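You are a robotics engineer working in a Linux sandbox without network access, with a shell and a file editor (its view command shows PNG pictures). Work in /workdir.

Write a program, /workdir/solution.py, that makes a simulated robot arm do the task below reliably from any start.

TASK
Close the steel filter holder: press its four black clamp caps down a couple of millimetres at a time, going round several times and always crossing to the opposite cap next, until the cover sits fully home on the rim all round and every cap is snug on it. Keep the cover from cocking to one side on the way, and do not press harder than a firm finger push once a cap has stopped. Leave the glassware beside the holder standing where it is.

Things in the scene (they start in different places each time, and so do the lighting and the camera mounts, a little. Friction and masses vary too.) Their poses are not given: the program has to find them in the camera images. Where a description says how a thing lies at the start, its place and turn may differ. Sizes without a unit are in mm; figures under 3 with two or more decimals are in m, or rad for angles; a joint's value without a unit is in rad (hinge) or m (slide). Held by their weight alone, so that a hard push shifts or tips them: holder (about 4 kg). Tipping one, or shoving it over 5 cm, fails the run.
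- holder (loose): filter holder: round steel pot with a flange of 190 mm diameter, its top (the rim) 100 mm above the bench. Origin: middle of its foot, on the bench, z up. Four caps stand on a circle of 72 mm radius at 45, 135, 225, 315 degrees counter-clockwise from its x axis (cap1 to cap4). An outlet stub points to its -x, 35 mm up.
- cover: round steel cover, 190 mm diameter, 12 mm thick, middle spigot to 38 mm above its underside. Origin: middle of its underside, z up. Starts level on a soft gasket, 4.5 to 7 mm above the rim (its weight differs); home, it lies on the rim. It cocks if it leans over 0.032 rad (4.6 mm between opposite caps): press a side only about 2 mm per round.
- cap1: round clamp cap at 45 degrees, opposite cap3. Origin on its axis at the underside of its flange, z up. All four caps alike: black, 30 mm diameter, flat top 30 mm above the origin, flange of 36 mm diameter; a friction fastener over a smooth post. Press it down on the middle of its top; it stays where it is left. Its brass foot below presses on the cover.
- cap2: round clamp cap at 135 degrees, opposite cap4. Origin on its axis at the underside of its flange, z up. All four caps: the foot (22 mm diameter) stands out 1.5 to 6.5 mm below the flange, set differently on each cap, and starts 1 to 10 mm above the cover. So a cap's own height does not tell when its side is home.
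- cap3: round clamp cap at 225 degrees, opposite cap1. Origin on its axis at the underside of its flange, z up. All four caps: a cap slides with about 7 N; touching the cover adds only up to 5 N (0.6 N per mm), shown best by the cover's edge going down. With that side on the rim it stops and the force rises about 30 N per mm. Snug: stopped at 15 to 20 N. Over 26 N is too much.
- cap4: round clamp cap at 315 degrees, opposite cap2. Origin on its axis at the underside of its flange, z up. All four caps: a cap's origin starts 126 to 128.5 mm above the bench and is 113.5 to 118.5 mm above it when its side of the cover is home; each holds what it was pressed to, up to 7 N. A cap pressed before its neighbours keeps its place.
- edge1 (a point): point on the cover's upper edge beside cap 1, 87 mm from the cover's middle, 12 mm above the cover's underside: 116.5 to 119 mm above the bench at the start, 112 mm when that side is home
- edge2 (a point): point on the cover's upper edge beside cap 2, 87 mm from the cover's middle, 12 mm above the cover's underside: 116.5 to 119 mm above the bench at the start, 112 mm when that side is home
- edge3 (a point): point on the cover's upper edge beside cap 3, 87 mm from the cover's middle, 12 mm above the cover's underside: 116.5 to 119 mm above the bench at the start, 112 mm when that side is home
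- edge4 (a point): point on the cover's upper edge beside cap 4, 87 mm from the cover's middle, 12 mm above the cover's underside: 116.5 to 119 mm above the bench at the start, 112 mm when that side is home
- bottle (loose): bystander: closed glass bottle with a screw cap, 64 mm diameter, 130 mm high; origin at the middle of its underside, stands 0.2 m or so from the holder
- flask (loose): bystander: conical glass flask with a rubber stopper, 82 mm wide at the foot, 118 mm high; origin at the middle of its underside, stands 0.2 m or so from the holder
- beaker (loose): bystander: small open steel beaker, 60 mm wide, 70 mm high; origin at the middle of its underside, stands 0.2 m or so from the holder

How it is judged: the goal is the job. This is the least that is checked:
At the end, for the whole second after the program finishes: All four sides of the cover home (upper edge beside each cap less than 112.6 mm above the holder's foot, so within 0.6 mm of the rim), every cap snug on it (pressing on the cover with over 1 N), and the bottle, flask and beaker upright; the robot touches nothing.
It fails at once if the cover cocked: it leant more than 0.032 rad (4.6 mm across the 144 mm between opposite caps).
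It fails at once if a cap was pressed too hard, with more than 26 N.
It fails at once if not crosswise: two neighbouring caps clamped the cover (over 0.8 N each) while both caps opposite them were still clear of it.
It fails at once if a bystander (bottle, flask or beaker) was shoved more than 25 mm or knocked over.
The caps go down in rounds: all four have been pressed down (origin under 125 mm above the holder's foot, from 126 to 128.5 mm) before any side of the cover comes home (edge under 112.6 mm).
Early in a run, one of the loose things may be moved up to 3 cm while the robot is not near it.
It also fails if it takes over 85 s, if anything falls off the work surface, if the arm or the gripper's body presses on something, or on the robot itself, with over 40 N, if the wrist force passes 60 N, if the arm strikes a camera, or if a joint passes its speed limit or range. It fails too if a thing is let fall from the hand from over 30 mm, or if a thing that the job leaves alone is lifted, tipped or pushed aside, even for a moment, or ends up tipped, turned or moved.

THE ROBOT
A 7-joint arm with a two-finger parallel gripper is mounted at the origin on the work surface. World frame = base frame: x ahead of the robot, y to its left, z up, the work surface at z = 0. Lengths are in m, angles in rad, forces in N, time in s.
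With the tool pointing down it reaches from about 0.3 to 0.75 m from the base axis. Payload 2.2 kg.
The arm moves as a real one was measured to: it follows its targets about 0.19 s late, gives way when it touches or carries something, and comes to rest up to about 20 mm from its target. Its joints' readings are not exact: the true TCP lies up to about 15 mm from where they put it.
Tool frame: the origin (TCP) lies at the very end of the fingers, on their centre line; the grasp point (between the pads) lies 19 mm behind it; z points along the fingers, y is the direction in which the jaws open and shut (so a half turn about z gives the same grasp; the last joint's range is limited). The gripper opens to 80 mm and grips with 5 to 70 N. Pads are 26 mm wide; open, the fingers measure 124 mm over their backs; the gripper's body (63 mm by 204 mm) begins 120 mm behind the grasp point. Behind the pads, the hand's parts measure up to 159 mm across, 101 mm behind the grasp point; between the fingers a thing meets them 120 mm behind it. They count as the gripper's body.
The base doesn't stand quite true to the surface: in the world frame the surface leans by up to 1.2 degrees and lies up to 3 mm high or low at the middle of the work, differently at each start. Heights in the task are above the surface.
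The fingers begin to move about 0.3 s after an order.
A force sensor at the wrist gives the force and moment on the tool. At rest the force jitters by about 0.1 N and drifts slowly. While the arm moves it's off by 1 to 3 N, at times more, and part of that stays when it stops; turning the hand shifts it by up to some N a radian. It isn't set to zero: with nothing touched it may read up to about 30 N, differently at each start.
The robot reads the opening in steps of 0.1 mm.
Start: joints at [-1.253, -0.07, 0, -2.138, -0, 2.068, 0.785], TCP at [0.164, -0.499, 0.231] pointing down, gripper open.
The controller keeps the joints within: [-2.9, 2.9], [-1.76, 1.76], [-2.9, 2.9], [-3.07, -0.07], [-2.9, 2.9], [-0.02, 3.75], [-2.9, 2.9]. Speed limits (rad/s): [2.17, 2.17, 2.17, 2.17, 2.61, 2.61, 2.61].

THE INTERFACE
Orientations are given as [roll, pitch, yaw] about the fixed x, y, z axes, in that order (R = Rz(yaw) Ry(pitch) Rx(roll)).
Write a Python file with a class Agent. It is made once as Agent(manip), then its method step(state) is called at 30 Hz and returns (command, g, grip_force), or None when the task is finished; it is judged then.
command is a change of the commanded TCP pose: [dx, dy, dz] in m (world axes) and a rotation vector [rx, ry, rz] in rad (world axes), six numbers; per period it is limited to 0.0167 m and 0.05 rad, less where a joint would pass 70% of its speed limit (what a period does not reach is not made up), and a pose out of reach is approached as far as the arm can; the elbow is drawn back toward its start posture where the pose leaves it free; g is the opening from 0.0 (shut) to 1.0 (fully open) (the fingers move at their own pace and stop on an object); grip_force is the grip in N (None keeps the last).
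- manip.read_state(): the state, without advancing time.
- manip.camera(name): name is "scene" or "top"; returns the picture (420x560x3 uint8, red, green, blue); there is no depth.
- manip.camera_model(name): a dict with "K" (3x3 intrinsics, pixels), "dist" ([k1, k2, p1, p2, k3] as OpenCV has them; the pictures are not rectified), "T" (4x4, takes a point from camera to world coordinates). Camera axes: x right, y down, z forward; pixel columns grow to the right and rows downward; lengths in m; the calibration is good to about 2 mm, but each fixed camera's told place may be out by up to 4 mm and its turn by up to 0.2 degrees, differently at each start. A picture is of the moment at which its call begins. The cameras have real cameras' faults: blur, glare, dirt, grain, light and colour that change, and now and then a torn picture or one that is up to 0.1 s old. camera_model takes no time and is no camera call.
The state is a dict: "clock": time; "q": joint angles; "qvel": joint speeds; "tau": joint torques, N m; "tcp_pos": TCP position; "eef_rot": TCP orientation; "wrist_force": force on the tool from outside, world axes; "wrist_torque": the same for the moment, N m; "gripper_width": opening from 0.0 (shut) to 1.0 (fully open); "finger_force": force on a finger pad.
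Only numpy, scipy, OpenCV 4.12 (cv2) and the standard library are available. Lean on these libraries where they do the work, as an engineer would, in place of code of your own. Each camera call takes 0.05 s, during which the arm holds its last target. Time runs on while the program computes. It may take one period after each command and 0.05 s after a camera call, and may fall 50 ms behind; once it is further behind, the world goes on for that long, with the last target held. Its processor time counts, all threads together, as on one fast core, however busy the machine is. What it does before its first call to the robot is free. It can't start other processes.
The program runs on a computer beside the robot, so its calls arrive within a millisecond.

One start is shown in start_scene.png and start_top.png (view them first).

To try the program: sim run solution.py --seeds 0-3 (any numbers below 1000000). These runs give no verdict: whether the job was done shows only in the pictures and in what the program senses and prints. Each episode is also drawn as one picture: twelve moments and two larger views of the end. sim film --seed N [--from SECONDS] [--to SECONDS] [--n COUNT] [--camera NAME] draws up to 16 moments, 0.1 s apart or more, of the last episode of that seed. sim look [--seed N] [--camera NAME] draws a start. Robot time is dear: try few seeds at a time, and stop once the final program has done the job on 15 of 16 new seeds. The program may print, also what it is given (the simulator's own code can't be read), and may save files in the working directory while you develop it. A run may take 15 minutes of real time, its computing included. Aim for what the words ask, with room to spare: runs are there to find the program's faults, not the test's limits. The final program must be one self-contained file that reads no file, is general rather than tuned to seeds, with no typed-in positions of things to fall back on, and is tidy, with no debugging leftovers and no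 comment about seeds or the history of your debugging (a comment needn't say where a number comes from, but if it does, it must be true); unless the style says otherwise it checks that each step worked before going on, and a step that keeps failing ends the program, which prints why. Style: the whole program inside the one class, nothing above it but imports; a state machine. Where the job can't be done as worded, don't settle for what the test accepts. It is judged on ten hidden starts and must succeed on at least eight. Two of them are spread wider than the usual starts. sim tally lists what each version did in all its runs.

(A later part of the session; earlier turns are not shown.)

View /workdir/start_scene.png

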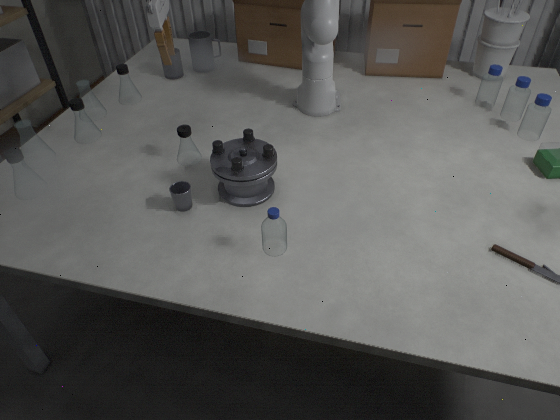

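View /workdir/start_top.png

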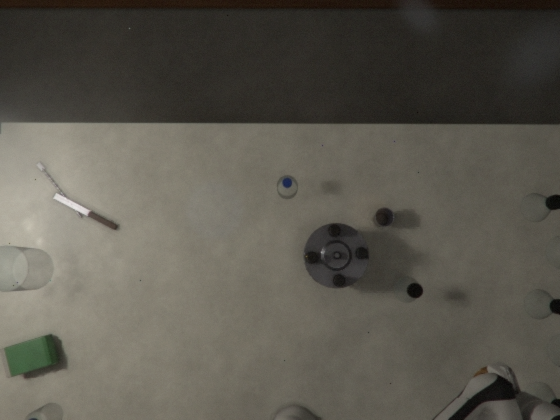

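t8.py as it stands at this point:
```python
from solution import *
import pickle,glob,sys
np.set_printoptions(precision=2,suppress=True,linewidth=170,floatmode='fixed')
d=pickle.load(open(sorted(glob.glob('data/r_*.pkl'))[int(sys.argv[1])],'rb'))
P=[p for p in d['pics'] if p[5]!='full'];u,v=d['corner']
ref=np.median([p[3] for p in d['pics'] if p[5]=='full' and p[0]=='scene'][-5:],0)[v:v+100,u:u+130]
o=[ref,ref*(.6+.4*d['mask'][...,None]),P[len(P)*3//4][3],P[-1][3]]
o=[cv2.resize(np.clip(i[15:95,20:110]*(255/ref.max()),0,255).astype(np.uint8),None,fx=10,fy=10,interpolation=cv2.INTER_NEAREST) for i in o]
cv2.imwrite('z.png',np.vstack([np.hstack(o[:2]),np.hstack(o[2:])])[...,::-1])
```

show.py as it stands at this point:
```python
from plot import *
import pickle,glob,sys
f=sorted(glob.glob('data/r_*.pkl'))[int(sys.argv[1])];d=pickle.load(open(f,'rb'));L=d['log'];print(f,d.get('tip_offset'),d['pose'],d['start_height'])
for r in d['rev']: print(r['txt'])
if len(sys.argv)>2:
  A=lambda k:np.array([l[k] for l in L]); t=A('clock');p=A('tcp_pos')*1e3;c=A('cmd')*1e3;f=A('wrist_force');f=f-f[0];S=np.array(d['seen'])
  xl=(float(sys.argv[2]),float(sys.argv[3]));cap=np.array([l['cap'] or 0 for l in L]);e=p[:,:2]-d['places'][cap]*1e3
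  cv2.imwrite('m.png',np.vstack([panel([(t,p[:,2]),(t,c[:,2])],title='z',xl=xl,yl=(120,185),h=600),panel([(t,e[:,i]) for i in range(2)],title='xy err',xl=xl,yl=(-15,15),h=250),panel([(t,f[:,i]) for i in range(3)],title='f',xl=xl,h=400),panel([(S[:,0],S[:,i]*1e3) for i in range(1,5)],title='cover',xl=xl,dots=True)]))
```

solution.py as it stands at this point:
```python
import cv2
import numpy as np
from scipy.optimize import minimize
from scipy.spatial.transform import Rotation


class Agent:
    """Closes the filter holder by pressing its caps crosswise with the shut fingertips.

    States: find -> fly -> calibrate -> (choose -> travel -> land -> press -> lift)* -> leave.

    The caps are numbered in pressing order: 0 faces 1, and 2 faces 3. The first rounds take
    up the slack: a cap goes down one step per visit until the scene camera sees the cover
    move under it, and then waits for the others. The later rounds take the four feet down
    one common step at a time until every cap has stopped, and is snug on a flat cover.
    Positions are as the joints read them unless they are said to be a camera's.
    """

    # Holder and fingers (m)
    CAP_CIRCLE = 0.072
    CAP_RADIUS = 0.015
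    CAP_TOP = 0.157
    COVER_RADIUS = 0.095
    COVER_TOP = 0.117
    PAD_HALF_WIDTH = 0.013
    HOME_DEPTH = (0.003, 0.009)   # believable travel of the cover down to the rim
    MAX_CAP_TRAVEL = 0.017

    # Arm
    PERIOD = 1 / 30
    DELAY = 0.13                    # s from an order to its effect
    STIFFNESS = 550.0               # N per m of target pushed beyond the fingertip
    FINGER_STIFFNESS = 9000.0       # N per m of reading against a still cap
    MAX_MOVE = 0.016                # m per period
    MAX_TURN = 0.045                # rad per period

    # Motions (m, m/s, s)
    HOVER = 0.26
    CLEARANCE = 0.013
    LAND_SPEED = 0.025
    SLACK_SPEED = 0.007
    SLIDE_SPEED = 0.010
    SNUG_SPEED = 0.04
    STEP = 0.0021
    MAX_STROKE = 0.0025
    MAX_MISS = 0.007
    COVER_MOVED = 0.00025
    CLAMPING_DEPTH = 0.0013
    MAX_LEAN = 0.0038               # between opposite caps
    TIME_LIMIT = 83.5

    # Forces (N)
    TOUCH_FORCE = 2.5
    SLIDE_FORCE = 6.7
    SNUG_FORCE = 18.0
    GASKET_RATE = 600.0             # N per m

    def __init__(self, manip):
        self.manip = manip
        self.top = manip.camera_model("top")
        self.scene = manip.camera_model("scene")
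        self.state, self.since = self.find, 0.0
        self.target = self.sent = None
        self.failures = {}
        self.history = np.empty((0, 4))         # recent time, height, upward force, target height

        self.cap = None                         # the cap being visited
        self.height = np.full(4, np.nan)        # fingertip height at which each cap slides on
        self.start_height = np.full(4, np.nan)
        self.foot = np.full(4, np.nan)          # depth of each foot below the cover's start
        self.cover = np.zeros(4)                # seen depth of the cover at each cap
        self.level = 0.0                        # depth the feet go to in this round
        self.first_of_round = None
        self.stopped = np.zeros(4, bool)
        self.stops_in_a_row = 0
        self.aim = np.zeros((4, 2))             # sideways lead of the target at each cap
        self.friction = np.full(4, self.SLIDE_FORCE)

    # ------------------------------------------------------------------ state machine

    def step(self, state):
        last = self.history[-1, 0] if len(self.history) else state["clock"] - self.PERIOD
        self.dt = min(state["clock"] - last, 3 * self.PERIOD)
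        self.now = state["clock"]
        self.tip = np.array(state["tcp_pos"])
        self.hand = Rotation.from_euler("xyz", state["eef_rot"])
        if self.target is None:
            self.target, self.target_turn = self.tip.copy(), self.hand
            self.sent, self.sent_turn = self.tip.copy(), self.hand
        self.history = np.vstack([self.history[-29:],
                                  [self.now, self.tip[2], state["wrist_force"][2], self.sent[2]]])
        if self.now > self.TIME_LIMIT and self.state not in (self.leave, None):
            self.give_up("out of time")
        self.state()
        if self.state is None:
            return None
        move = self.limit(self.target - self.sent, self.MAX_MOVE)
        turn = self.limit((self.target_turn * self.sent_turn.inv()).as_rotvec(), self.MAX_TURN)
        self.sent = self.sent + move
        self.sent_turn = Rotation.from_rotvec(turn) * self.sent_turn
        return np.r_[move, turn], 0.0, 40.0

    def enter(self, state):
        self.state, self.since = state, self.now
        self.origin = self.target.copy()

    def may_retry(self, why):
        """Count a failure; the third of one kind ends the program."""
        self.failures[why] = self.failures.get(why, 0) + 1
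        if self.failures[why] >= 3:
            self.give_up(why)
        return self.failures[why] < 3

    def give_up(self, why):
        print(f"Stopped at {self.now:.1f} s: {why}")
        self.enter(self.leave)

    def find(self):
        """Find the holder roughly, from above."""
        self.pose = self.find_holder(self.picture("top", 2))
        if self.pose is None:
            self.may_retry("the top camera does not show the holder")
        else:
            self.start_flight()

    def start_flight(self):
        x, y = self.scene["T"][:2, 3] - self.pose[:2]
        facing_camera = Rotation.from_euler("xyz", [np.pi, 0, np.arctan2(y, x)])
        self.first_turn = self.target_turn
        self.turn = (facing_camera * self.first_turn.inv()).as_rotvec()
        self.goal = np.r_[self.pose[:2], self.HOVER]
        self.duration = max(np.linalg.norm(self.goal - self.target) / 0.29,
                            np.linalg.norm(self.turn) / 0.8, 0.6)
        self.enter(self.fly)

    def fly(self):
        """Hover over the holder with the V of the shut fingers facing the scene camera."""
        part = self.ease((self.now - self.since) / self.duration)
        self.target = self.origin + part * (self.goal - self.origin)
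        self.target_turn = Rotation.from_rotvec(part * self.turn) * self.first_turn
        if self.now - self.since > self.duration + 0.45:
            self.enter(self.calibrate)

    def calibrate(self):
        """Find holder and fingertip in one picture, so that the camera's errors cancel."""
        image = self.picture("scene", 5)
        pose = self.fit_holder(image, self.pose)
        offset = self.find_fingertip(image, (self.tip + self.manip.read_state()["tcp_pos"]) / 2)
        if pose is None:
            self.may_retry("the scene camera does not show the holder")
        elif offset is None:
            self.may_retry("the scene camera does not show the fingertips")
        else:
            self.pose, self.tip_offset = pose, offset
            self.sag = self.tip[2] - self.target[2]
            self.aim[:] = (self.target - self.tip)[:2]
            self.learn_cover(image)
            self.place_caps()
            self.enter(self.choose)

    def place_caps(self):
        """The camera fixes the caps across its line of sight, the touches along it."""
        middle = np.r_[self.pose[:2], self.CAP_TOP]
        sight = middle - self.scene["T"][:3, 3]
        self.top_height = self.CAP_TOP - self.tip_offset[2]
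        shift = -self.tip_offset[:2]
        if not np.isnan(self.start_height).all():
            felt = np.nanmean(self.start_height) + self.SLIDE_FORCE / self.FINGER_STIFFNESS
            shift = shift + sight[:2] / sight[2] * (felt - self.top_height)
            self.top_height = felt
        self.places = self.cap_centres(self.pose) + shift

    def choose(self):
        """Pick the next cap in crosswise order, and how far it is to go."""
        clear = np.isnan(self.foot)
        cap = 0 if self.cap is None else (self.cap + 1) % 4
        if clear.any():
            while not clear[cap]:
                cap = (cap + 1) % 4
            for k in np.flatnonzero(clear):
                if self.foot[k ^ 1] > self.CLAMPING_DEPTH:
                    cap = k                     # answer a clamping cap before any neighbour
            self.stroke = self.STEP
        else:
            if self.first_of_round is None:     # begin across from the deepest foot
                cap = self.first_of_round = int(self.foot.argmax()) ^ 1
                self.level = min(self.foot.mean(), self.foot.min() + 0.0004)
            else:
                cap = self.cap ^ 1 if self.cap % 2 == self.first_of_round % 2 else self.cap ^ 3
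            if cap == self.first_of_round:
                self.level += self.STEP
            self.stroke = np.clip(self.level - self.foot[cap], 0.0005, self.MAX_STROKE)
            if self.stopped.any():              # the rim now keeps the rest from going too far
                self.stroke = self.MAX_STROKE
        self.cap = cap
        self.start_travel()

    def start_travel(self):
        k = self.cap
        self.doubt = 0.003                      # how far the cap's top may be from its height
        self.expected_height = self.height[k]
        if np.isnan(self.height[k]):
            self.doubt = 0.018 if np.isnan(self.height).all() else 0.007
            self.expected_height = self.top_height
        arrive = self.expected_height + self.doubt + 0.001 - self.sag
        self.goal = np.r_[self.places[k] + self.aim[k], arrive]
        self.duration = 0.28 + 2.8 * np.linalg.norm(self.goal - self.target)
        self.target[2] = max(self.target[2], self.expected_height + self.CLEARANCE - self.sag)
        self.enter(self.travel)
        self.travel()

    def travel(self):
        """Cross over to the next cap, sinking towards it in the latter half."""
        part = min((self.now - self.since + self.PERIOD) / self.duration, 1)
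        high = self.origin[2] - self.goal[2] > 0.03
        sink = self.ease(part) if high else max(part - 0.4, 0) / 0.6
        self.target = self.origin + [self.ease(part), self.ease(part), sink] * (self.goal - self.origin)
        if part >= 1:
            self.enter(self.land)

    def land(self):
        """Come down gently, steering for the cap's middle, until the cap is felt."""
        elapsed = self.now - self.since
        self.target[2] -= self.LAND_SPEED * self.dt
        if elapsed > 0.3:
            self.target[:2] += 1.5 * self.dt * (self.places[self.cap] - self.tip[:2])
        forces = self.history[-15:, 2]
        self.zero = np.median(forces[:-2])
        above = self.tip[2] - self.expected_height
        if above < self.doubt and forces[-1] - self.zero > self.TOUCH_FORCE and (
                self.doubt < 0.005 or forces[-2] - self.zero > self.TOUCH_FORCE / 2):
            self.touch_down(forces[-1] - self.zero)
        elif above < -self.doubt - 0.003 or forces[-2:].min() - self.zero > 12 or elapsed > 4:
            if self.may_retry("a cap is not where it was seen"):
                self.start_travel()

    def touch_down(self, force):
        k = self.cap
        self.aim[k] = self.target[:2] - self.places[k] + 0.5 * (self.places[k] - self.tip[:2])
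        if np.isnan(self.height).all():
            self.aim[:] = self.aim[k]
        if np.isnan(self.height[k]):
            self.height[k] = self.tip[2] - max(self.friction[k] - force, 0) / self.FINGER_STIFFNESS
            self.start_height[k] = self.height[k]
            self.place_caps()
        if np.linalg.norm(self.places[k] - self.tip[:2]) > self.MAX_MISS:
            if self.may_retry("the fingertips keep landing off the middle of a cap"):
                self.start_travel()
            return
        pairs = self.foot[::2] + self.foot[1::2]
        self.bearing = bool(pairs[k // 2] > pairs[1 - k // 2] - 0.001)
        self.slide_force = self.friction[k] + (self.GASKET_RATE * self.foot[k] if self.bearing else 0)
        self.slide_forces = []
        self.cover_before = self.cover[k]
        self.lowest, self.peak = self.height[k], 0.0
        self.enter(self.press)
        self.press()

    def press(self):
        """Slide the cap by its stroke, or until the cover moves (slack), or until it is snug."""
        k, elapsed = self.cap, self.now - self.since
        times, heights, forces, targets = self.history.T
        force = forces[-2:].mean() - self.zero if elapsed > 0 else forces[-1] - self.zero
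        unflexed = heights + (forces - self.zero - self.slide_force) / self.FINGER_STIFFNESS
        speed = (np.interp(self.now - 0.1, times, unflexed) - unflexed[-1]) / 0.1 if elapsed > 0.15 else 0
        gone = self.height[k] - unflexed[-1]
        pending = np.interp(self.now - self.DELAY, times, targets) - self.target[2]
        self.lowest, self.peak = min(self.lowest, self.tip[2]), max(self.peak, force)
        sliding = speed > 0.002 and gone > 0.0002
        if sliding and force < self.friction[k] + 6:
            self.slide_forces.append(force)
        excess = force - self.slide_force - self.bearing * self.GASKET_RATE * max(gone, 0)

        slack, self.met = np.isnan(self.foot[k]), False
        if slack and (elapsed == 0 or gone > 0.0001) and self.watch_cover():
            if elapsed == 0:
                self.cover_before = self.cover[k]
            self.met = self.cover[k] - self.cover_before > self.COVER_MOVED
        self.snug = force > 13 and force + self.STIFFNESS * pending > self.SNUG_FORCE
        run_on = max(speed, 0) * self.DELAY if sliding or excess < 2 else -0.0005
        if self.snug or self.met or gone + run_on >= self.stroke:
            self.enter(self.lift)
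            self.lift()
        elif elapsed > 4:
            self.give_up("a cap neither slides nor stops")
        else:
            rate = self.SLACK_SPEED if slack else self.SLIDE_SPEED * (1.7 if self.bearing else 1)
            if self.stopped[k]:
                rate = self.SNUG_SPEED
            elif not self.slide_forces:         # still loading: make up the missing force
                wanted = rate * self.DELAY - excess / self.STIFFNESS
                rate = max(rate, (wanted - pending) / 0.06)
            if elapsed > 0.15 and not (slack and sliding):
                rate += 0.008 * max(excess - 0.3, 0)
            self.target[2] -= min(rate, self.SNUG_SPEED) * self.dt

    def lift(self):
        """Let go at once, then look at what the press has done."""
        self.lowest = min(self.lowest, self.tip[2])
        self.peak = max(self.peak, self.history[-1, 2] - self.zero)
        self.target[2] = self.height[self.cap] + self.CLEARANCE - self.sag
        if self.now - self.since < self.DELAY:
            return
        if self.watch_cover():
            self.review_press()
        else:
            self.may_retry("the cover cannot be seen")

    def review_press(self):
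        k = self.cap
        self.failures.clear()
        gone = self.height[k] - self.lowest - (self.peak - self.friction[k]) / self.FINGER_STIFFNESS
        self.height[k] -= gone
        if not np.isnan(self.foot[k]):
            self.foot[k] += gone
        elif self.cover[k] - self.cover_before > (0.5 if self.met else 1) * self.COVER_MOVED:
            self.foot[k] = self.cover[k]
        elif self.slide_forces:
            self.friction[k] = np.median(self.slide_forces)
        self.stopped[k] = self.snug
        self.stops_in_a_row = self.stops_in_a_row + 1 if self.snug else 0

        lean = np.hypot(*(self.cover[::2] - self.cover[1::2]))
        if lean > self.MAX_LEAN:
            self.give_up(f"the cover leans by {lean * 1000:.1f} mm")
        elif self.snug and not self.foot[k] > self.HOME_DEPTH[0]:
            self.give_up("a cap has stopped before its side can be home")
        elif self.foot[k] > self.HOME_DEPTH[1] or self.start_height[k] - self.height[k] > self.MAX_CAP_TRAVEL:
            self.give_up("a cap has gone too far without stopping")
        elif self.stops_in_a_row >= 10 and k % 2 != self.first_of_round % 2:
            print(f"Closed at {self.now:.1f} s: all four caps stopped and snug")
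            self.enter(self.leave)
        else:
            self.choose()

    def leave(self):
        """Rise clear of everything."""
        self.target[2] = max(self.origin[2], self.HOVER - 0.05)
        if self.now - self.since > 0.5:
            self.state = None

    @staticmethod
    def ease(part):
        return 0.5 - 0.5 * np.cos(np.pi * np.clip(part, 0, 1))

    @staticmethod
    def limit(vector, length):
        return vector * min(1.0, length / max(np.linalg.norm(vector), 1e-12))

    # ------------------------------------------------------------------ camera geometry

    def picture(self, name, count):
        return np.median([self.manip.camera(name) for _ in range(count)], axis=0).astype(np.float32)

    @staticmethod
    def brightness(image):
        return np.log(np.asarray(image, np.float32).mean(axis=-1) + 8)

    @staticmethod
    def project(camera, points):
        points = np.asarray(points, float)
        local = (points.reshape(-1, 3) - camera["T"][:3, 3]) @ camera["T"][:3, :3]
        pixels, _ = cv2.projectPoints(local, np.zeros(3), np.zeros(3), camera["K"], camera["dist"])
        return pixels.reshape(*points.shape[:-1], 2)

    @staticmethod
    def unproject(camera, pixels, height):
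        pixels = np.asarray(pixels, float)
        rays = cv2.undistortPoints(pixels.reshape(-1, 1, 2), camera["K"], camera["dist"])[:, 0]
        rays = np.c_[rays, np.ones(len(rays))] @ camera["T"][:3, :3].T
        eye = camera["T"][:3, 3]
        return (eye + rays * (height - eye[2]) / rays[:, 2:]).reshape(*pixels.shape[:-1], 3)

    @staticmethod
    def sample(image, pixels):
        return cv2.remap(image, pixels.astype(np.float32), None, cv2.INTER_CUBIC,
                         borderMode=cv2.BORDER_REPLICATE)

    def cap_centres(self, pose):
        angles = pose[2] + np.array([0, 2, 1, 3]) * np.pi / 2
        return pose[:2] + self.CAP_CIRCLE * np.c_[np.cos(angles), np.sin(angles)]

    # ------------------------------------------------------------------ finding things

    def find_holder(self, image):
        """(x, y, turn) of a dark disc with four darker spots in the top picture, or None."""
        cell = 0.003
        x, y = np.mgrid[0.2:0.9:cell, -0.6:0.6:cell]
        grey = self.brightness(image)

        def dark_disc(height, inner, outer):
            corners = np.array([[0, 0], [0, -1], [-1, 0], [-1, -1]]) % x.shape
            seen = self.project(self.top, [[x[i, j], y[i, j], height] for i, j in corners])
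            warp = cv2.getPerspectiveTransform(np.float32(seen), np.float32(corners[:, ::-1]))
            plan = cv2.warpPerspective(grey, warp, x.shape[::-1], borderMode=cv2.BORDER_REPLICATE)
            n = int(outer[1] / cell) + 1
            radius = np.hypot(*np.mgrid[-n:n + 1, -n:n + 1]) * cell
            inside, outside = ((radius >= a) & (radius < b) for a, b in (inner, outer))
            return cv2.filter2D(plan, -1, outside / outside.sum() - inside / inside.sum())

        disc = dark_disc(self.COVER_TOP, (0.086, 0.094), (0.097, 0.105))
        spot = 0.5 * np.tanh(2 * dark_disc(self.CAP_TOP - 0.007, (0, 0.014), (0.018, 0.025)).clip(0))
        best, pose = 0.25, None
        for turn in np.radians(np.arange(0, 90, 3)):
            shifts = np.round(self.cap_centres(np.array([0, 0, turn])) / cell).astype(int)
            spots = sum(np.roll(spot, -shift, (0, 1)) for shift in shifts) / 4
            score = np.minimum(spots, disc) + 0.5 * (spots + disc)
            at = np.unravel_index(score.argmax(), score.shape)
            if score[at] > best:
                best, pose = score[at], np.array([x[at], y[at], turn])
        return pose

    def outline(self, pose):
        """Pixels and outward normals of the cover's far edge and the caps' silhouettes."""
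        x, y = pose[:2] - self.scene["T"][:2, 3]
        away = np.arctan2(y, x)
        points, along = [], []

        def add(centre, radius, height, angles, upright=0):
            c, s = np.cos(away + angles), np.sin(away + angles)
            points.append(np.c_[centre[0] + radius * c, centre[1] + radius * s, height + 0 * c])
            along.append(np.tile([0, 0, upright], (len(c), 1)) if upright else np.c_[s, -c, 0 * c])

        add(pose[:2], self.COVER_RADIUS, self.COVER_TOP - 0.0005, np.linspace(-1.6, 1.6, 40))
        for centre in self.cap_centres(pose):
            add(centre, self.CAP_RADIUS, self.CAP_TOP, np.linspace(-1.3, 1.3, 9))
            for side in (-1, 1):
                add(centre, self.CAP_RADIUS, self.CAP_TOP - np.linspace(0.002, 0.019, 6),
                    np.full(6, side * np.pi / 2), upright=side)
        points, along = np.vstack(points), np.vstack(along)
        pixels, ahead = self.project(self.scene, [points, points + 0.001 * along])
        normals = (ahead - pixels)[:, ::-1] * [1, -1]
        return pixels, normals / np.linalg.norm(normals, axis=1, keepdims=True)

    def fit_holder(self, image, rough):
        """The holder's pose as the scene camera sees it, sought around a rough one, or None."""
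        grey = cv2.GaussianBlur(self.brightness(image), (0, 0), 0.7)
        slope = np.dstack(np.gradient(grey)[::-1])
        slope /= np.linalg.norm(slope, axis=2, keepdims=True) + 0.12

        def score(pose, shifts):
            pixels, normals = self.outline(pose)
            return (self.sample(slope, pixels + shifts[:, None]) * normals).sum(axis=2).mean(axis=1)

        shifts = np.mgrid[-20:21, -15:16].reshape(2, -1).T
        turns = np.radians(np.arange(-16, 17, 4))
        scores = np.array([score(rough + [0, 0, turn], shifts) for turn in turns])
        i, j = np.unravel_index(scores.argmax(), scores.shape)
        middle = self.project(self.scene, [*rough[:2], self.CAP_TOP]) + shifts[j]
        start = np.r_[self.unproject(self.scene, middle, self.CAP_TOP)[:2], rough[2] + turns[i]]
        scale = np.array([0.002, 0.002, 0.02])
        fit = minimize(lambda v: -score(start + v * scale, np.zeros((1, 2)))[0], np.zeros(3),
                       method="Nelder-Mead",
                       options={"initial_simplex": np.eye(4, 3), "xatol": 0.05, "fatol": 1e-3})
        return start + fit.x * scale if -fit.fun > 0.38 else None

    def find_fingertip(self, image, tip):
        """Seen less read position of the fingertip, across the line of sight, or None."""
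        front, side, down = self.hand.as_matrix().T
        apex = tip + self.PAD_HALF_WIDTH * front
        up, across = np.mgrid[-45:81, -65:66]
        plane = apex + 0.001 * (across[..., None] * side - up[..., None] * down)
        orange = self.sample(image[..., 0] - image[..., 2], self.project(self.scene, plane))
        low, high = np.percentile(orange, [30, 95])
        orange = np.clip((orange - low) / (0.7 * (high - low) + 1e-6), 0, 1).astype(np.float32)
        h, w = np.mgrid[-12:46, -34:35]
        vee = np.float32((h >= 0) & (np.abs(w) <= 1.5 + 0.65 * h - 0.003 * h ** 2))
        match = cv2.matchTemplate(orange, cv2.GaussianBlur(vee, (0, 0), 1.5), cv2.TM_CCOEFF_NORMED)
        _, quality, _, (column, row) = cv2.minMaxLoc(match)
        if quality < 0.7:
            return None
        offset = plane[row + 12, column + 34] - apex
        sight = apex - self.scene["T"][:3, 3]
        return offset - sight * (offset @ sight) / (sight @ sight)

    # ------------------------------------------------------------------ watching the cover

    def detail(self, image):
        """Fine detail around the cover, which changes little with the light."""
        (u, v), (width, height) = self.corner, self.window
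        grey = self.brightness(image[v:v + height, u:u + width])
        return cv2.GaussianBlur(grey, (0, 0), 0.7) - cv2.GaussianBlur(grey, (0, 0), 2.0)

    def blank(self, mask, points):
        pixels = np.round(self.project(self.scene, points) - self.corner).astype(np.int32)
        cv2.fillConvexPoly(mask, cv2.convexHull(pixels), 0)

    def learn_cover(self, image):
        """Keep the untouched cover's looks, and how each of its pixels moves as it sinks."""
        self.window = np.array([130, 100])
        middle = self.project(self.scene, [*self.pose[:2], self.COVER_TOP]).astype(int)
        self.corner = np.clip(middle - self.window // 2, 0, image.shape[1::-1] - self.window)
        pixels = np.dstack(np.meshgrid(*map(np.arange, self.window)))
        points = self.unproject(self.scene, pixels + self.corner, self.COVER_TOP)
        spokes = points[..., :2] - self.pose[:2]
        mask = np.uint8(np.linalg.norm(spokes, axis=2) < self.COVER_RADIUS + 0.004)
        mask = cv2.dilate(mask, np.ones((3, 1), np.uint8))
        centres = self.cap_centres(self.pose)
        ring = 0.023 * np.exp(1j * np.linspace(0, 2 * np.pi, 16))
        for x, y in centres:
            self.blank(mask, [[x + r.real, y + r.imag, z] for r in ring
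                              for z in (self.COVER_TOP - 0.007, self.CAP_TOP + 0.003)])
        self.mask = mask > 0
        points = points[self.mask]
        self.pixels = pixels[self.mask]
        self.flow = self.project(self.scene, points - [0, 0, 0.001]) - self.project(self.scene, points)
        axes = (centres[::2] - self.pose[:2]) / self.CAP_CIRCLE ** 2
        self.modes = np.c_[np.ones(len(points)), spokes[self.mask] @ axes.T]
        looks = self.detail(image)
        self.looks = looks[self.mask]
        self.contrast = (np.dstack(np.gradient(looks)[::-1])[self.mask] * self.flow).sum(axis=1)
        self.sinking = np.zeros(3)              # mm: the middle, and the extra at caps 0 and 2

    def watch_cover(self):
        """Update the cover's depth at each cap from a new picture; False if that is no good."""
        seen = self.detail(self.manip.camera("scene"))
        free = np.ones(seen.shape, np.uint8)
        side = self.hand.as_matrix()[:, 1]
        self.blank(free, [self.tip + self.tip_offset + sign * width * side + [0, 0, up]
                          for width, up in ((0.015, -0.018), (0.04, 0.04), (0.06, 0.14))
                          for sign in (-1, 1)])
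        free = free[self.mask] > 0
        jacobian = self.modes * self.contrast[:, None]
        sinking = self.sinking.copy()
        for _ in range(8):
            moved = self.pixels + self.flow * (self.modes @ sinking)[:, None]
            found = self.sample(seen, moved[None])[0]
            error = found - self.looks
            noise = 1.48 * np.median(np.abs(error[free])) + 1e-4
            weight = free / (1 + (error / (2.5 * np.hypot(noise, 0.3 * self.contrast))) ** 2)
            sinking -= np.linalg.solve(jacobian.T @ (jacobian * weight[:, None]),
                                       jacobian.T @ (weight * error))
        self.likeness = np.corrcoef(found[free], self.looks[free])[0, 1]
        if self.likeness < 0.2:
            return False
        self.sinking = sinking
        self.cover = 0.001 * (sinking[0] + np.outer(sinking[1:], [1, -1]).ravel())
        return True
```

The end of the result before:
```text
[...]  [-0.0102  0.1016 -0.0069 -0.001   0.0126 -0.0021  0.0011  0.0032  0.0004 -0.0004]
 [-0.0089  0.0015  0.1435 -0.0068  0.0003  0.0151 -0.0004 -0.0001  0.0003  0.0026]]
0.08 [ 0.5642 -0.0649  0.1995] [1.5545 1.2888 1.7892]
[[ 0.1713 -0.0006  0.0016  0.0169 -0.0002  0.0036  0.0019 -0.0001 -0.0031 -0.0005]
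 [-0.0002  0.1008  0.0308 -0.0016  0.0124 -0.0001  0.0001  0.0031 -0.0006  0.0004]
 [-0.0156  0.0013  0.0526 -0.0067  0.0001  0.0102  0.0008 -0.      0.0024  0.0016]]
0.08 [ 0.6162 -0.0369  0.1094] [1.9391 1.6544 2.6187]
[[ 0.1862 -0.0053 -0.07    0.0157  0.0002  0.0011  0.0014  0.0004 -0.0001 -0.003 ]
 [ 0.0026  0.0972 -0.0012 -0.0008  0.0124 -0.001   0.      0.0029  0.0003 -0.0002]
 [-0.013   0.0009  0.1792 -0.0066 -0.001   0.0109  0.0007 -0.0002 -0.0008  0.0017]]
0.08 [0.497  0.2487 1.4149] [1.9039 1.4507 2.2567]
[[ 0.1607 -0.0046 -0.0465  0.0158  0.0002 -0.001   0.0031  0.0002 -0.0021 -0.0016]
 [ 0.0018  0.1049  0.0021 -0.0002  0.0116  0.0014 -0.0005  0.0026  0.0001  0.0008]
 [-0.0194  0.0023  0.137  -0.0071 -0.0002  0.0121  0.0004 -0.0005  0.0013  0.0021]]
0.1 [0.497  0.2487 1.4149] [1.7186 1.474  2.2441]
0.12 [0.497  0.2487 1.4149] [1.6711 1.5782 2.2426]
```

```bash
cd /workdir; cat > trk.py <<'E'
from solution import *
import pickle,glob,sys
from scipy.optimize import nnls
np.set_printoptions(precision=2,suppress=True,linewidth=170,floatmode='fixed')
class M:
    def __init__(s,d): s.d=d
    def camera_model(s,n): return s.d[n]
    def camera(s,n): return s.im
class T2(Agent):
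    s1=.5;s2=2.5;wall=.006;capr=.020;rim=.004;c=2.5;gs=.3;log=True
    def detail(self,image):
        (u,v),(w,h)=self.corner,self.window
        g=self.brightness(image[v:v+h,u:u+w])
        if not self.log: g=np.exp(g*self.pw); g/=np.median(g[35:65,40:90])
        return cv2.GaussianBlur(g,(0,0),self.s1) if self.s1 else g
    def learn_cover(self,image):
        self.window=np.array([130,100])
        pixels=np.dstack(np.meshgrid(*map(np.arange,self.window)))
        points=self.unproject(self.scene,pixels+self.corner,self.COVER_TOP)
        ring=np.exp(1j*np.linspace(0,2*np.pi,48))
        def cyl(c,r,lo,hi): return [[c[0]+r*q.real,c[1]+r*q.imag,z] for q in ring for z in(lo,hi)]
        def fill(P,val): cv2.fillConvexPoly(mask,cv2.convexHull(np.round((self.project(self.scene,P)-self.corner)*16).astype(np.int32)),val,shift=4)
        mask=np.zeros(pixels.shape[:2],np.uint8)
        fill(cyl(self.pose,.095,self.COVER_TOP-self.wall,self.COVER_TOP+.008),1)
        C=self.cap_centres(self.pose)
        for c in C: fill(cyl(c,self.capr,self.COVER_TOP,self.CAP_TOP+.003),0)
        self.mask=mask;self.pixels=pixels
        self.flow=self.project(self.scene,points-[0,0,.001])-self.project(self.scene,points)
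        sp=points[...,:2]-self.pose[:2]; sp/=np.maximum(np.linalg.norm(sp,axis=2,keepdims=True)/.095,1)
        self.modes=np.dstack([np.ones(mask.shape),sp@((C[::2]-self.pose[:2])/.072**2).T])
        self.looks=self.detail(image)
        self.contrast=(np.dstack(np.gradient(self.looks)[::-1])*self.flow).sum(2)
        self.sinking=np.zeros(3)
    def watch_cover(self):
        seen=self.detail(self.manip.camera('scene'));free=self.mask.copy();side=self.hand.as_matrix()[:,1]
        self.blank(free,[self.tip+self.tip_offset+sg*w*side+[0,0,up] for w,up in((.012,-.018),(.036,.04),(.055,.14)) for sg in(-1,1)])
        W=free.astype(np.float32);den=cv2.GaussianBlur(W,(0,0),self.s2)+1e-6;m=free>0
        hp=lambda x:(x-cv2.GaussianBlur(x*W,(0,0),self.s2)/den)[m]
        con=hp(self.contrast);J=self.modes[m]*con[:,None];x=self.sinking.copy()
        for _ in range(8):
            e=hp(self.sample(seen,self.pixels+self.flow*(self.modes@x)[...,None])-self.looks)
            n=1.48*np.median(abs(e))+1e-4
            w=1/(1+(e/(self.c*np.hypot(n,self.gs*con)))**2)
            x-=np.linalg.solve(J.T@(J*w[:,None]),J.T@(w*e))
        self.sinking=x;self.cover=.001*(x[0]+np.outer(x[1:],[1,-1]).ravel());return True
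def load(f):
    d=pickle.load(open(f,'rb'));d['ref']=np.median([p[3] for p in d['pics'] if p[5]=='full' and p[0]=='scene'][-5:],0).astype(np.float32)
    L=d['log'];A=lambda k:np.array([l[k] for l in L]);t=A('clock');z=A('tcp_pos')[:,2];F=A('wrist_force')[:,2];F=F-np.median(F[A('tag')=='travel'])
    h=d['start_height'].copy();H=[]
    for r in d['rev']:
        m=(t>r['t']-.4)&(t<r['t']+.15)&(F>4);h=h.copy()
        if m.any(): h[r['k']]=(z+(F-6.3)/9000)[m].min()
        H.append(h*1e3)
    d['H']=np.array(H);return d
def replay(d,cls,**kw):
    a=cls(M(d));a.__dict__.update(kw);a.pose=d['pose'];a.corner=d['corner'];a.tip_offset=d['tip_offset'];a.learn_cover(d['ref'])
    a.hand=Rotation.from_euler('xyz',d['log'][-30]['eef_rot']);u,v=d['corner'];o=[];buf=d['ref'].copy()
    for p in d['pics']:
        if p[5]=='full':continue
        buf[v:v+100,u:u+130]=p[3];a.manip.im=buf;a.tip=p[2];a.watch_cover();o.append([p[1],p[4],*a.cover*1e3])
    return np.array(o)
Cm=np.array([[2,0,1,1],[0,2,1,1],[1,1,2,0],[1,1,0,2]])/1.25
Lc=np.linalg.cholesky(Cm+np.eye(4)/30)
def model(c):
    F=nnls(Lc.T,np.linalg.solve(Lc,c))[0];return Cm@F,F
def errors(d,o):
    from scipy.optimize import least_squares
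    idx=[np.searchsorted(o[:,0],r['t']+.02)-1 for r in d['rev']];V=o[idx,2:];H=d['H']
    sn=[r['snug'] for r in d['rev']]
    tr=lambda z0:np.array([model(z0-h)[0] for h in H])
    if sum(sn)>=3:
        end=H[-1]; ok=np.array([any(r['snug'] and r['k']==k for r in d['rev']) for k in range(4)])
        r=least_squares(lambda g:(tr(end+g[0])-V).ravel(),[6.]);z0=end+r.x[0]
    else:
        z0=least_squares(lambda z:(tr(z)-V).ravel(),H[-1]+np.nan_to_num(d['foot']*1e3)).x
    E=V-tr(z0);pre=[]
    for j,r in enumerate(d['rev']):
        lo=d['rev'][j-1]['t']+.05 if j else 0;s=o[(o[:,0]>lo)&(o[:,0]<r['t']+.05)]
        if len(s)>2 and (z0-H[j])[r['k']]<tr(z0)[j][r['k']]-.3: pre.append(abs(s[:,2+r['k']]-s[0,2+r['k']]).max())
    return E,np.array(pre),z0,V
if __name__=='__main__':
    D=[load(f) for f in sorted(glob.glob('data/r_*.pkl'))]
    for cls,kw in [(Agent,{}),(T2,{}),(T2,dict(wall=.003)),(T2,dict(wall=.009)),(T2,dict(wall=.012)),(T2,dict(s1=.8)),(T2,dict(s2=1.5)),(T2,dict(s2=4)),(T2,dict(capr=.024)),(T2,dict(log=False,pw=1)),(T2,dict(gs=0)),(T2,dict(gs=1))]:
        R=[errors(d,replay(d,cls,**kw)) for d in D]
        print(cls.__name__,kw,'rms',np.array([r[0].std() for r in R]),'max',np.array([abs(r[0]).max() for r in R]),'fp',np.array([r[1].max() for r in R]),'g',np.array([(r[2]-d['H'][-1]).mean() for r,d in zip(R,D)]))
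E
time python3 trk.py
```

```text
Agent {} rms [0.25 0.38 0.27 0.31] max [0.72 1.10 0.97 1.21] fp [0.06 0.15 0.24 0.20] g [5.47 6.47 3.11 5.97]
T2 {} rms [0.22 0.27 0.17 0.39] max [0.66 0.76 0.58 1.52] fp [0.08 0.12 0.31 0.13] g [5.58 6.71 3.16 5.91]
T2 {'wall': 0.003} rms [0.27 0.33 0.19 0.32] max [0.89 1.11 0.68 1.13] fp [0.07 0.11 0.26 0.15] g [5.48 6.70 3.19 5.87]
T2 {'wall': 0.009} rms [0.24 0.43 0.16 0.40] max [0.68 1.45 0.59 1.32] fp [0.10 0.12 0.23 0.23] g [5.24 6.81 3.14 6.25]
T2 {'wall': 0.012} rms [0.31 0.26 0.23 0.38] max [1.05 0.82 0.80 1.28] fp [0.09 0.10 0.23 0.32] g [5.28 6.58 3.08 5.71]
T2 {'s1': 0.8} rms [0.27 0.32 0.17 0.37] max [1.05 0.97 0.48 1.46] fp [0.07 0.15 0.35 0.24] g [5.69 6.89 3.20 6.23]
T2 {'s2': 1.5} rms [0.21 0.27 0.17 0.37] max [0.63 0.80 0.65 1.41] fp [0.09 0.11 0.31 0.14] g [5.50 6.68 3.17 5.96]
T2 {'s2': 4} rms [0.26 0.29 0.17 0.37] max [0.76 0.79 0.60 1.36] fp [0.05 0.14 0.29 0.17] g [5.66 6.77 3.16 5.89]
T2 {'capr': 0.024} rms [0.23 0.30 0.17 0.36] max [0.65 0.81 0.58 1.38] fp [0.09 0.15 0.29 0.14] g [5.64 6.66 3.16 6.12]
T2 {'log': False, 'pw': 1} rms [0.23 0.28 0.17 0.41] max [0.67 0.80 0.68 1.54] fp [0.07 0.13 0.29 0.13] g [5.57 6.69 3.17 5.85]
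T2 {'gs': 0} rms [0.22 0.29 0.17 0.37] max [0.67 0.80 0.62 1.47] fp [0.07 0.13 0.30 0.14] g [-72.39   6.69   3.17   5.98]
T2 {'gs': 1} rms [0.27 0.27 0.17 0.47] max [0.86 0.77 0.53 1.63] fp [0.08 0.12 0.28 0.15] g [-72.35   6.75   3.16   5.81]

real	0m29.124s
user	0m29.479s
sys	0m0.184s
```

```bash
cd /workdir; cat > t11.py <<'E'
from trk import *
for i in map(int,sys.argv[1:]):
    d=load(sorted(glob.glob('data/r_*.pkl'))[i]);E,pre,z0,V=errors(d,replay(d,T2));print(d['pose'],pre)
    for r,e,v,h in list(zip(d['rev'],E,V,d['H']))[5:]: print('%5.1f'%r['t'],r['k'],'S' if r['snug'] else ' ','foot',z0-h,'model',v-e,'seen',v,'F',model(z0-h)[1])
E
python3 t11.py 1 2 3; python3 t8.py 3
```

View /workdir/z.png

```text
[ 0.56 -0.06  0.20] [0.04 0.07 0.05 0.06 0.09 0.03 0.12]
 21.9 1   foot [-0.18 -1.58 -0.81 -4.95] model [0.00 0.00 0.00 0.00] seen [0.05 0.11 0.09 0.07] F [0.00 0.00 0.00 0.00]
 24.6 2   foot [-0.18 -1.58  0.68 -4.95] model [0.34 0.34 0.67 0.00] seen [ 0.26  0.35  0.85 -0.24] F [0.00 0.00 0.42 0.00]
 27.3 3   foot [-0.18 -1.58  0.68 -2.94] model [0.34 0.34 0.67 0.00] seen [ 0.27  0.36  0.68 -0.05] F [0.00 0.00 0.42 0.00]
 29.9 0   foot [ 0.43 -1.58  0.68 -2.94] model [0.43 0.30 0.67 0.06] seen [ 0.46  0.02  0.80 -0.32] F [0.08 0.00 0.38 0.00]
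 32.7 1   foot [ 0.43  0.24  0.68 -2.94] model [0.43 0.30 0.67 0.06] seen [0.71 0.55 1.05 0.21] F [0.08 0.00 0.38 0.00]
 35.5 3   foot [ 0.43  0.24  0.68 -0.85] model [0.43 0.30 0.67 0.06] seen [0.65 0.49 0.86 0.29] F [0.08 0.00 0.38 0.00]
 38.4 0   foot [ 1.18  0.24  0.68 -0.85] model [1.15 0.24 0.70 0.70] seen [1.28 0.14 1.18 0.24] F [0.72 0.15 0.00 0.00]
 41.1 1   foot [ 1.18  1.00  0.68 -0.85] model [1.15 0.98 1.07 1.07] seen [1.36 1.22 1.57 1.01] F [0.72 0.61 0.00 0.00]
 44.1 3   foot [1.18 1.00 0.68 1.35] model [1.16 0.98 0.81 1.33] seen [1.54 1.15 1.47 1.22] F [0.56 0.45 0.00 0.33]
 46.5 3   foot [1.18 1.00 0.68 2.03] model [1.33 1.33 0.67 1.99] seen [1.39 1.20 0.81 1.78] F [0.00 0.00 0.42 1.24]
 48.8 2   foot [1.18 1.00 2.48 2.03] model [2.21 2.21 2.43 1.99] seen [2.34 2.15 2.83 1.66] F [0.00 0.00 1.52 1.24]
 51.3 3   foot [1.18 1.00 2.48 3.43] model [2.89 2.89 2.43 3.36] seen [2.99 2.73 2.76 2.95] F [0.00 0.00 1.52 2.10]
 54.1 0   foot [2.88 1.00 2.48 3.43] model [2.89 2.89 2.43 3.36] seen [3.16 2.13 2.57 2.71] F [0.00 0.00 1.52 2.10]
 57.4 1   foot [2.88 3.57 2.48 3.43] model [2.83 3.50 2.92 3.41] seen [3.12 3.53 3.25 3.40] F [1.61 2.03 0.00 0.31]
 59.9 2   foot [2.88 3.57 4.47 3.43] model [3.87 3.87 4.38 3.36] seen [3.40 4.05 4.71 2.74] F [0.00 0.00 2.74 2.10]
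 62.6 3   foot [2.88 3.57 4.47 5.33] model [4.80 4.80 4.38 5.22] seen [4.38 4.59 4.25 4.72] F [0.00 0.00 2.74 3.26]
 65.6 0   foot [5.11 3.57 4.47 5.33] model [5.10 4.51 4.39 5.23] seen [5.80 3.81 4.78 4.83] F [0.37 0.00 2.56 3.08]
 67.9 1   foot [5.11 4.43 4.47 5.33] model [5.10 4.51 4.39 5.23] seen [5.57 4.52 4.85 5.24] F [0.37 0.00 2.56 3.08]
 70.5 2   foot [5.11 4.43 6.22 5.33] model [5.66 5.66 6.09 5.22] seen [5.60 5.65 6.56 4.69] F [0.00 0.00 3.81 3.26]
 73.3 3   foot [5.11 4.43 6.22 6.71] model [6.33 6.33 6.09 6.57] seen [6.37 6.13 6.16 6.34] F [0.00 0.00 3.81 4.11]
 76.9 0 S foot [6.71 4.43 6.22 6.71] model [6.70 5.98 6.10 6.58] seen [6.68 5.66 6.08 6.25] F [0.45 0.00 3.59 3.89]
 80.3 1 S foot [6.71 6.71 6.22 6.71] model [6.58 6.58 6.45 6.71] seen [6.68 6.32 6.29 6.71] F [4.03 4.03 0.00 0.16]
 83.1 2 S foot [6.71 6.71 6.71 6.71] model [6.64 6.64 6.64 6.64] seen [6.60 6.37 6.53 6.44] F [2.08 2.08 2.08 2.08]
[ 0.62 -0.04  0.11] [0.31 0.07 0.07 0.12 0.12 0.05 0.07 0.27 0.23]
 19.1 1   foot [-1.30 -1.23 -5.64 -2.92] model [0.00 0.00 0.00 0.00] seen [0.13 0.05 0.01 0.17] F [0.00 0.00 0.00 0.00]
 21.8 2   foot [-1.30 -1.23 -2.89 -2.92] model [0.00 0.00 0.00 0.00] seen [-0.00  0.02 -0.08  0.10] F [0.00 0.00 0.00 0.00]
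 24.0 3   foot [-1.30 -1.23 -2.89 -0.35] model [0.00 0.00 0.00 0.00] seen [ 0.06  0.01 -0.06  0.13] F [0.00 0.00 0.00 0.00]
 26.2 0   foot [ 0.25 -1.23 -2.89 -0.35] model [0.24 0.00 0.12 0.12] seen [0.16 0.19 0.06 0.29] F [0.15 0.00 0.00 0.00]
 28.2 1   foot [ 0.25  0.52 -2.89 -0.35] model [0.24 0.51 0.38 0.38] seen [0.33 0.54 0.36 0.51] F [0.15 0.32 0.00 0.00]
 30.0 2   foot [ 0.25  0.52 -0.44 -0.35] model [0.24 0.51 0.38 0.38] seen [0.17 0.48 0.25 0.41] F [0.15 0.32 0.00 0.00]
 31.9 3   foot [ 0.25  0.52 -0.44  1.13] model [0.55 0.55 0.00 1.10] seen [ 0.45  0.42 -0.03  0.90] F [0.00 0.00 0.00 0.69]
 33.8 2   foot [0.25 0.52 1.04 1.13] model [1.06 1.06 1.02 1.10] seen [0.58 0.83 0.44 0.97] F [0.00 0.00 0.64 0.69]
 35.3 2   foot [0.25 0.52 3.05 1.13] model [2.05 2.05 2.99 1.10] seen [2.11 1.95 3.14 0.91] F [0.00 0.00 1.87 0.69]
 37.2 3   foot [0.25 0.52 3.05 2.55] model [2.74 2.74 2.99 2.50] seen [3.08 2.70 2.91 2.86] F [0.00 0.00 1.87 1.56]
 39.3 0   foot [2.46 0.52 3.05 2.55] model [2.74 2.74 2.99 2.50] seen [2.90 2.84 2.99 2.75] F [0.00 0.00 1.87 1.56]
 41.3 1   foot [2.46 2.31 3.05 2.55] model [2.74 2.74 2.99 2.50] seen [3.00 2.87 3.10 2.76] F [0.00 0.00 1.87 1.56]
 43.2 2   foot [2.46 2.31 5.32 2.55] model [3.86 3.86 5.21 2.50] seen [3.63 4.08 5.51 2.21] F [0.00 0.00 3.26 1.56]
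[0.50 0.25 1.41] [0.10 0.02 0.06 0.04 0.12 0.04 0.07 0.09 0.05 0.13]
 18.9 1   foot [-0.78 -2.87 -5.61 -0.82] model [0.00 0.00 0.00 0.00] seen [-0.04  0.15  0.05  0.05] F [0.00 0.00 0.00 0.00]
 20.6 2   foot [-0.78 -2.87 -3.34 -0.82] model [0.00 0.00 0.00 0.00] seen [0.01 0.03 0.02 0.02] F [0.00 0.00 0.00 0.00]
 23.6 3   foot [-0.78 -2.87 -3.34  2.43] model [1.19 1.19 0.00 2.38] seen [ 1.25  0.43 -0.55  2.23] F [0.00 0.00 0.00 1.49]
 25.9 2   foot [-0.78 -2.87 -1.04  2.43] model [1.19 1.19 0.00 2.38] seen [ 1.12  1.00 -0.23  2.35] F [0.00 0.00 0.00 1.49]
 27.7 2   foot [-0.78 -2.87 -0.04  2.43] model [1.19 1.19 0.00 2.38] seen [1.46 1.26 0.35 2.37] F [0.00 0.00 0.00 1.49]
 28.9 0   foot [-0.39 -2.87 -0.04  2.43] model [1.19 1.19 0.00 2.38] seen [1.83 1.08 0.55 2.37] F [0.00 0.00 0.00 1.49]
 30.9 1   foot [-0.39 -0.63 -0.04  2.43] model [1.19 1.19 0.00 2.38] seen [1.38 1.41 0.37 2.43] F [0.00 0.00 0.00 1.49]
 32.1 0   foot [ 1.06 -0.63 -0.04  2.43] model [1.19 1.19 0.00 2.38] seen [2.71 0.42 0.76 2.37] F [0.00 0.00 0.00 1.49]
 33.8 1   foot [ 1.06  1.60 -0.04  2.43] model [1.06 1.59 0.27 2.38] seen [2.00 1.54 1.09 2.45] F [0.00 0.33 0.00 1.32]
 35.3 1   foot [ 1.06  2.88 -0.04  2.43] model [1.05 2.83 1.48 2.41] seen [1.99 2.95 2.33 2.60] F [0.37 1.48 0.00 0.58]
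 36.5 0   foot [ 2.32  2.88 -0.04  2.43] model [2.27 2.82 2.55 2.55] seen [2.72 2.77 2.74 2.75] F [1.42 1.77 0.00 0.00]
 38.4 3   foot [ 2.32  2.88 -0.04  3.36] model [2.29 2.84 1.81 3.32] seen [2.47 2.40 1.82 3.05] F [0.96 1.30 0.00 0.95]
 40.4 2   foot [2.32 2.88 1.91 3.36] model [2.32 2.87 1.89 3.30] seen [2.56 2.80 2.36 3.00] F [0.16 0.50 0.85 1.73]
 42.1 1   foot [2.32 4.68 1.91 3.36] model [2.27 4.58 3.43 3.43] seen [2.05 4.64 3.40 3.28] F [1.42 2.86 0.00 0.00]
 44.1 0   foot [5.08 4.68 1.91 3.36] model [4.98 4.58 4.78 4.78] seen [5.89 3.97 5.19 4.67] F [3.11 2.86 0.00 0.00]
 46.1 3   foot [5.08 4.68 1.91 5.28] model [4.99 4.59 4.32 5.26] seen [5.44 3.88 3.96 5.36] F [2.83 2.58 0.00 0.58]
 48.0 2   foot [5.08 4.68 4.10 5.28] model [4.99 4.59 4.32 5.26] seen [5.32 4.71 4.45 5.58] F [2.83 2.58 0.00 0.58]
 50.0 1 S foot [5.08 5.80 4.10 5.28] model [4.98 5.68 5.33 5.33] seen [4.87 6.05 5.26 5.66] F [3.11 3.55 0.00 0.00]
 52.4 0 S foot [5.67 5.80 4.10 5.28] model [5.56 5.68 5.62 5.62] seen [6.29 5.18 5.73 5.74] F [3.47 3.55 0.00 0.00]
 54.8 3 S foot [5.67 5.80 4.10 6.18] model [5.57 5.69 5.10 6.16] seen [5.60 4.31 4.08 5.83] F [3.15 3.22 0.00 0.66]
 57.1 2 S foot [5.67 5.80 5.78 6.18] model [5.86 5.86 5.66 6.05] seen [5.73 5.54 5.61 5.66] F [0.00 0.00 3.54 3.78]
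 58.9 1 S foot [5.67 6.01 5.78 6.18] model [5.72 6.00 5.67 6.06] seen [5.54 5.96 5.53 5.96] F [0.00 0.18 3.45 3.70]
 60.9 0 S foot [5.85 6.01 5.78 6.18] model [5.82 5.97 5.70 6.09] seen [6.24 5.44 5.87 5.81] F [1.05 1.15 2.47 2.71]
 62.7 3 S foot [5.85 6.01 5.78 5.91] model [5.75 5.91 5.77 5.89] seen [5.93 5.05 5.08 5.91] F [3.02 3.12 0.53 0.61]
 64.5 2 S foot [5.85 6.01 5.91 5.91] model [5.79 5.94 5.86 5.86] seen [5.74 5.67 5.58 5.84] F [2.05 2.14 1.57 1.57]
 66.3 1 S foot [5.85 5.91 5.91 5.91] model [5.81 5.87 5.84 5.84] seen [5.54 5.88 5.61 5.81] F [1.35 1.39 2.28 2.28]
 68.3 0 S foot [5.91 5.91 5.91 5.91] model [5.85 5.85 5.85 5.85] seen [6.25 5.62 5.89 5.97] F [1.83 1.83 1.83 1.83]
```

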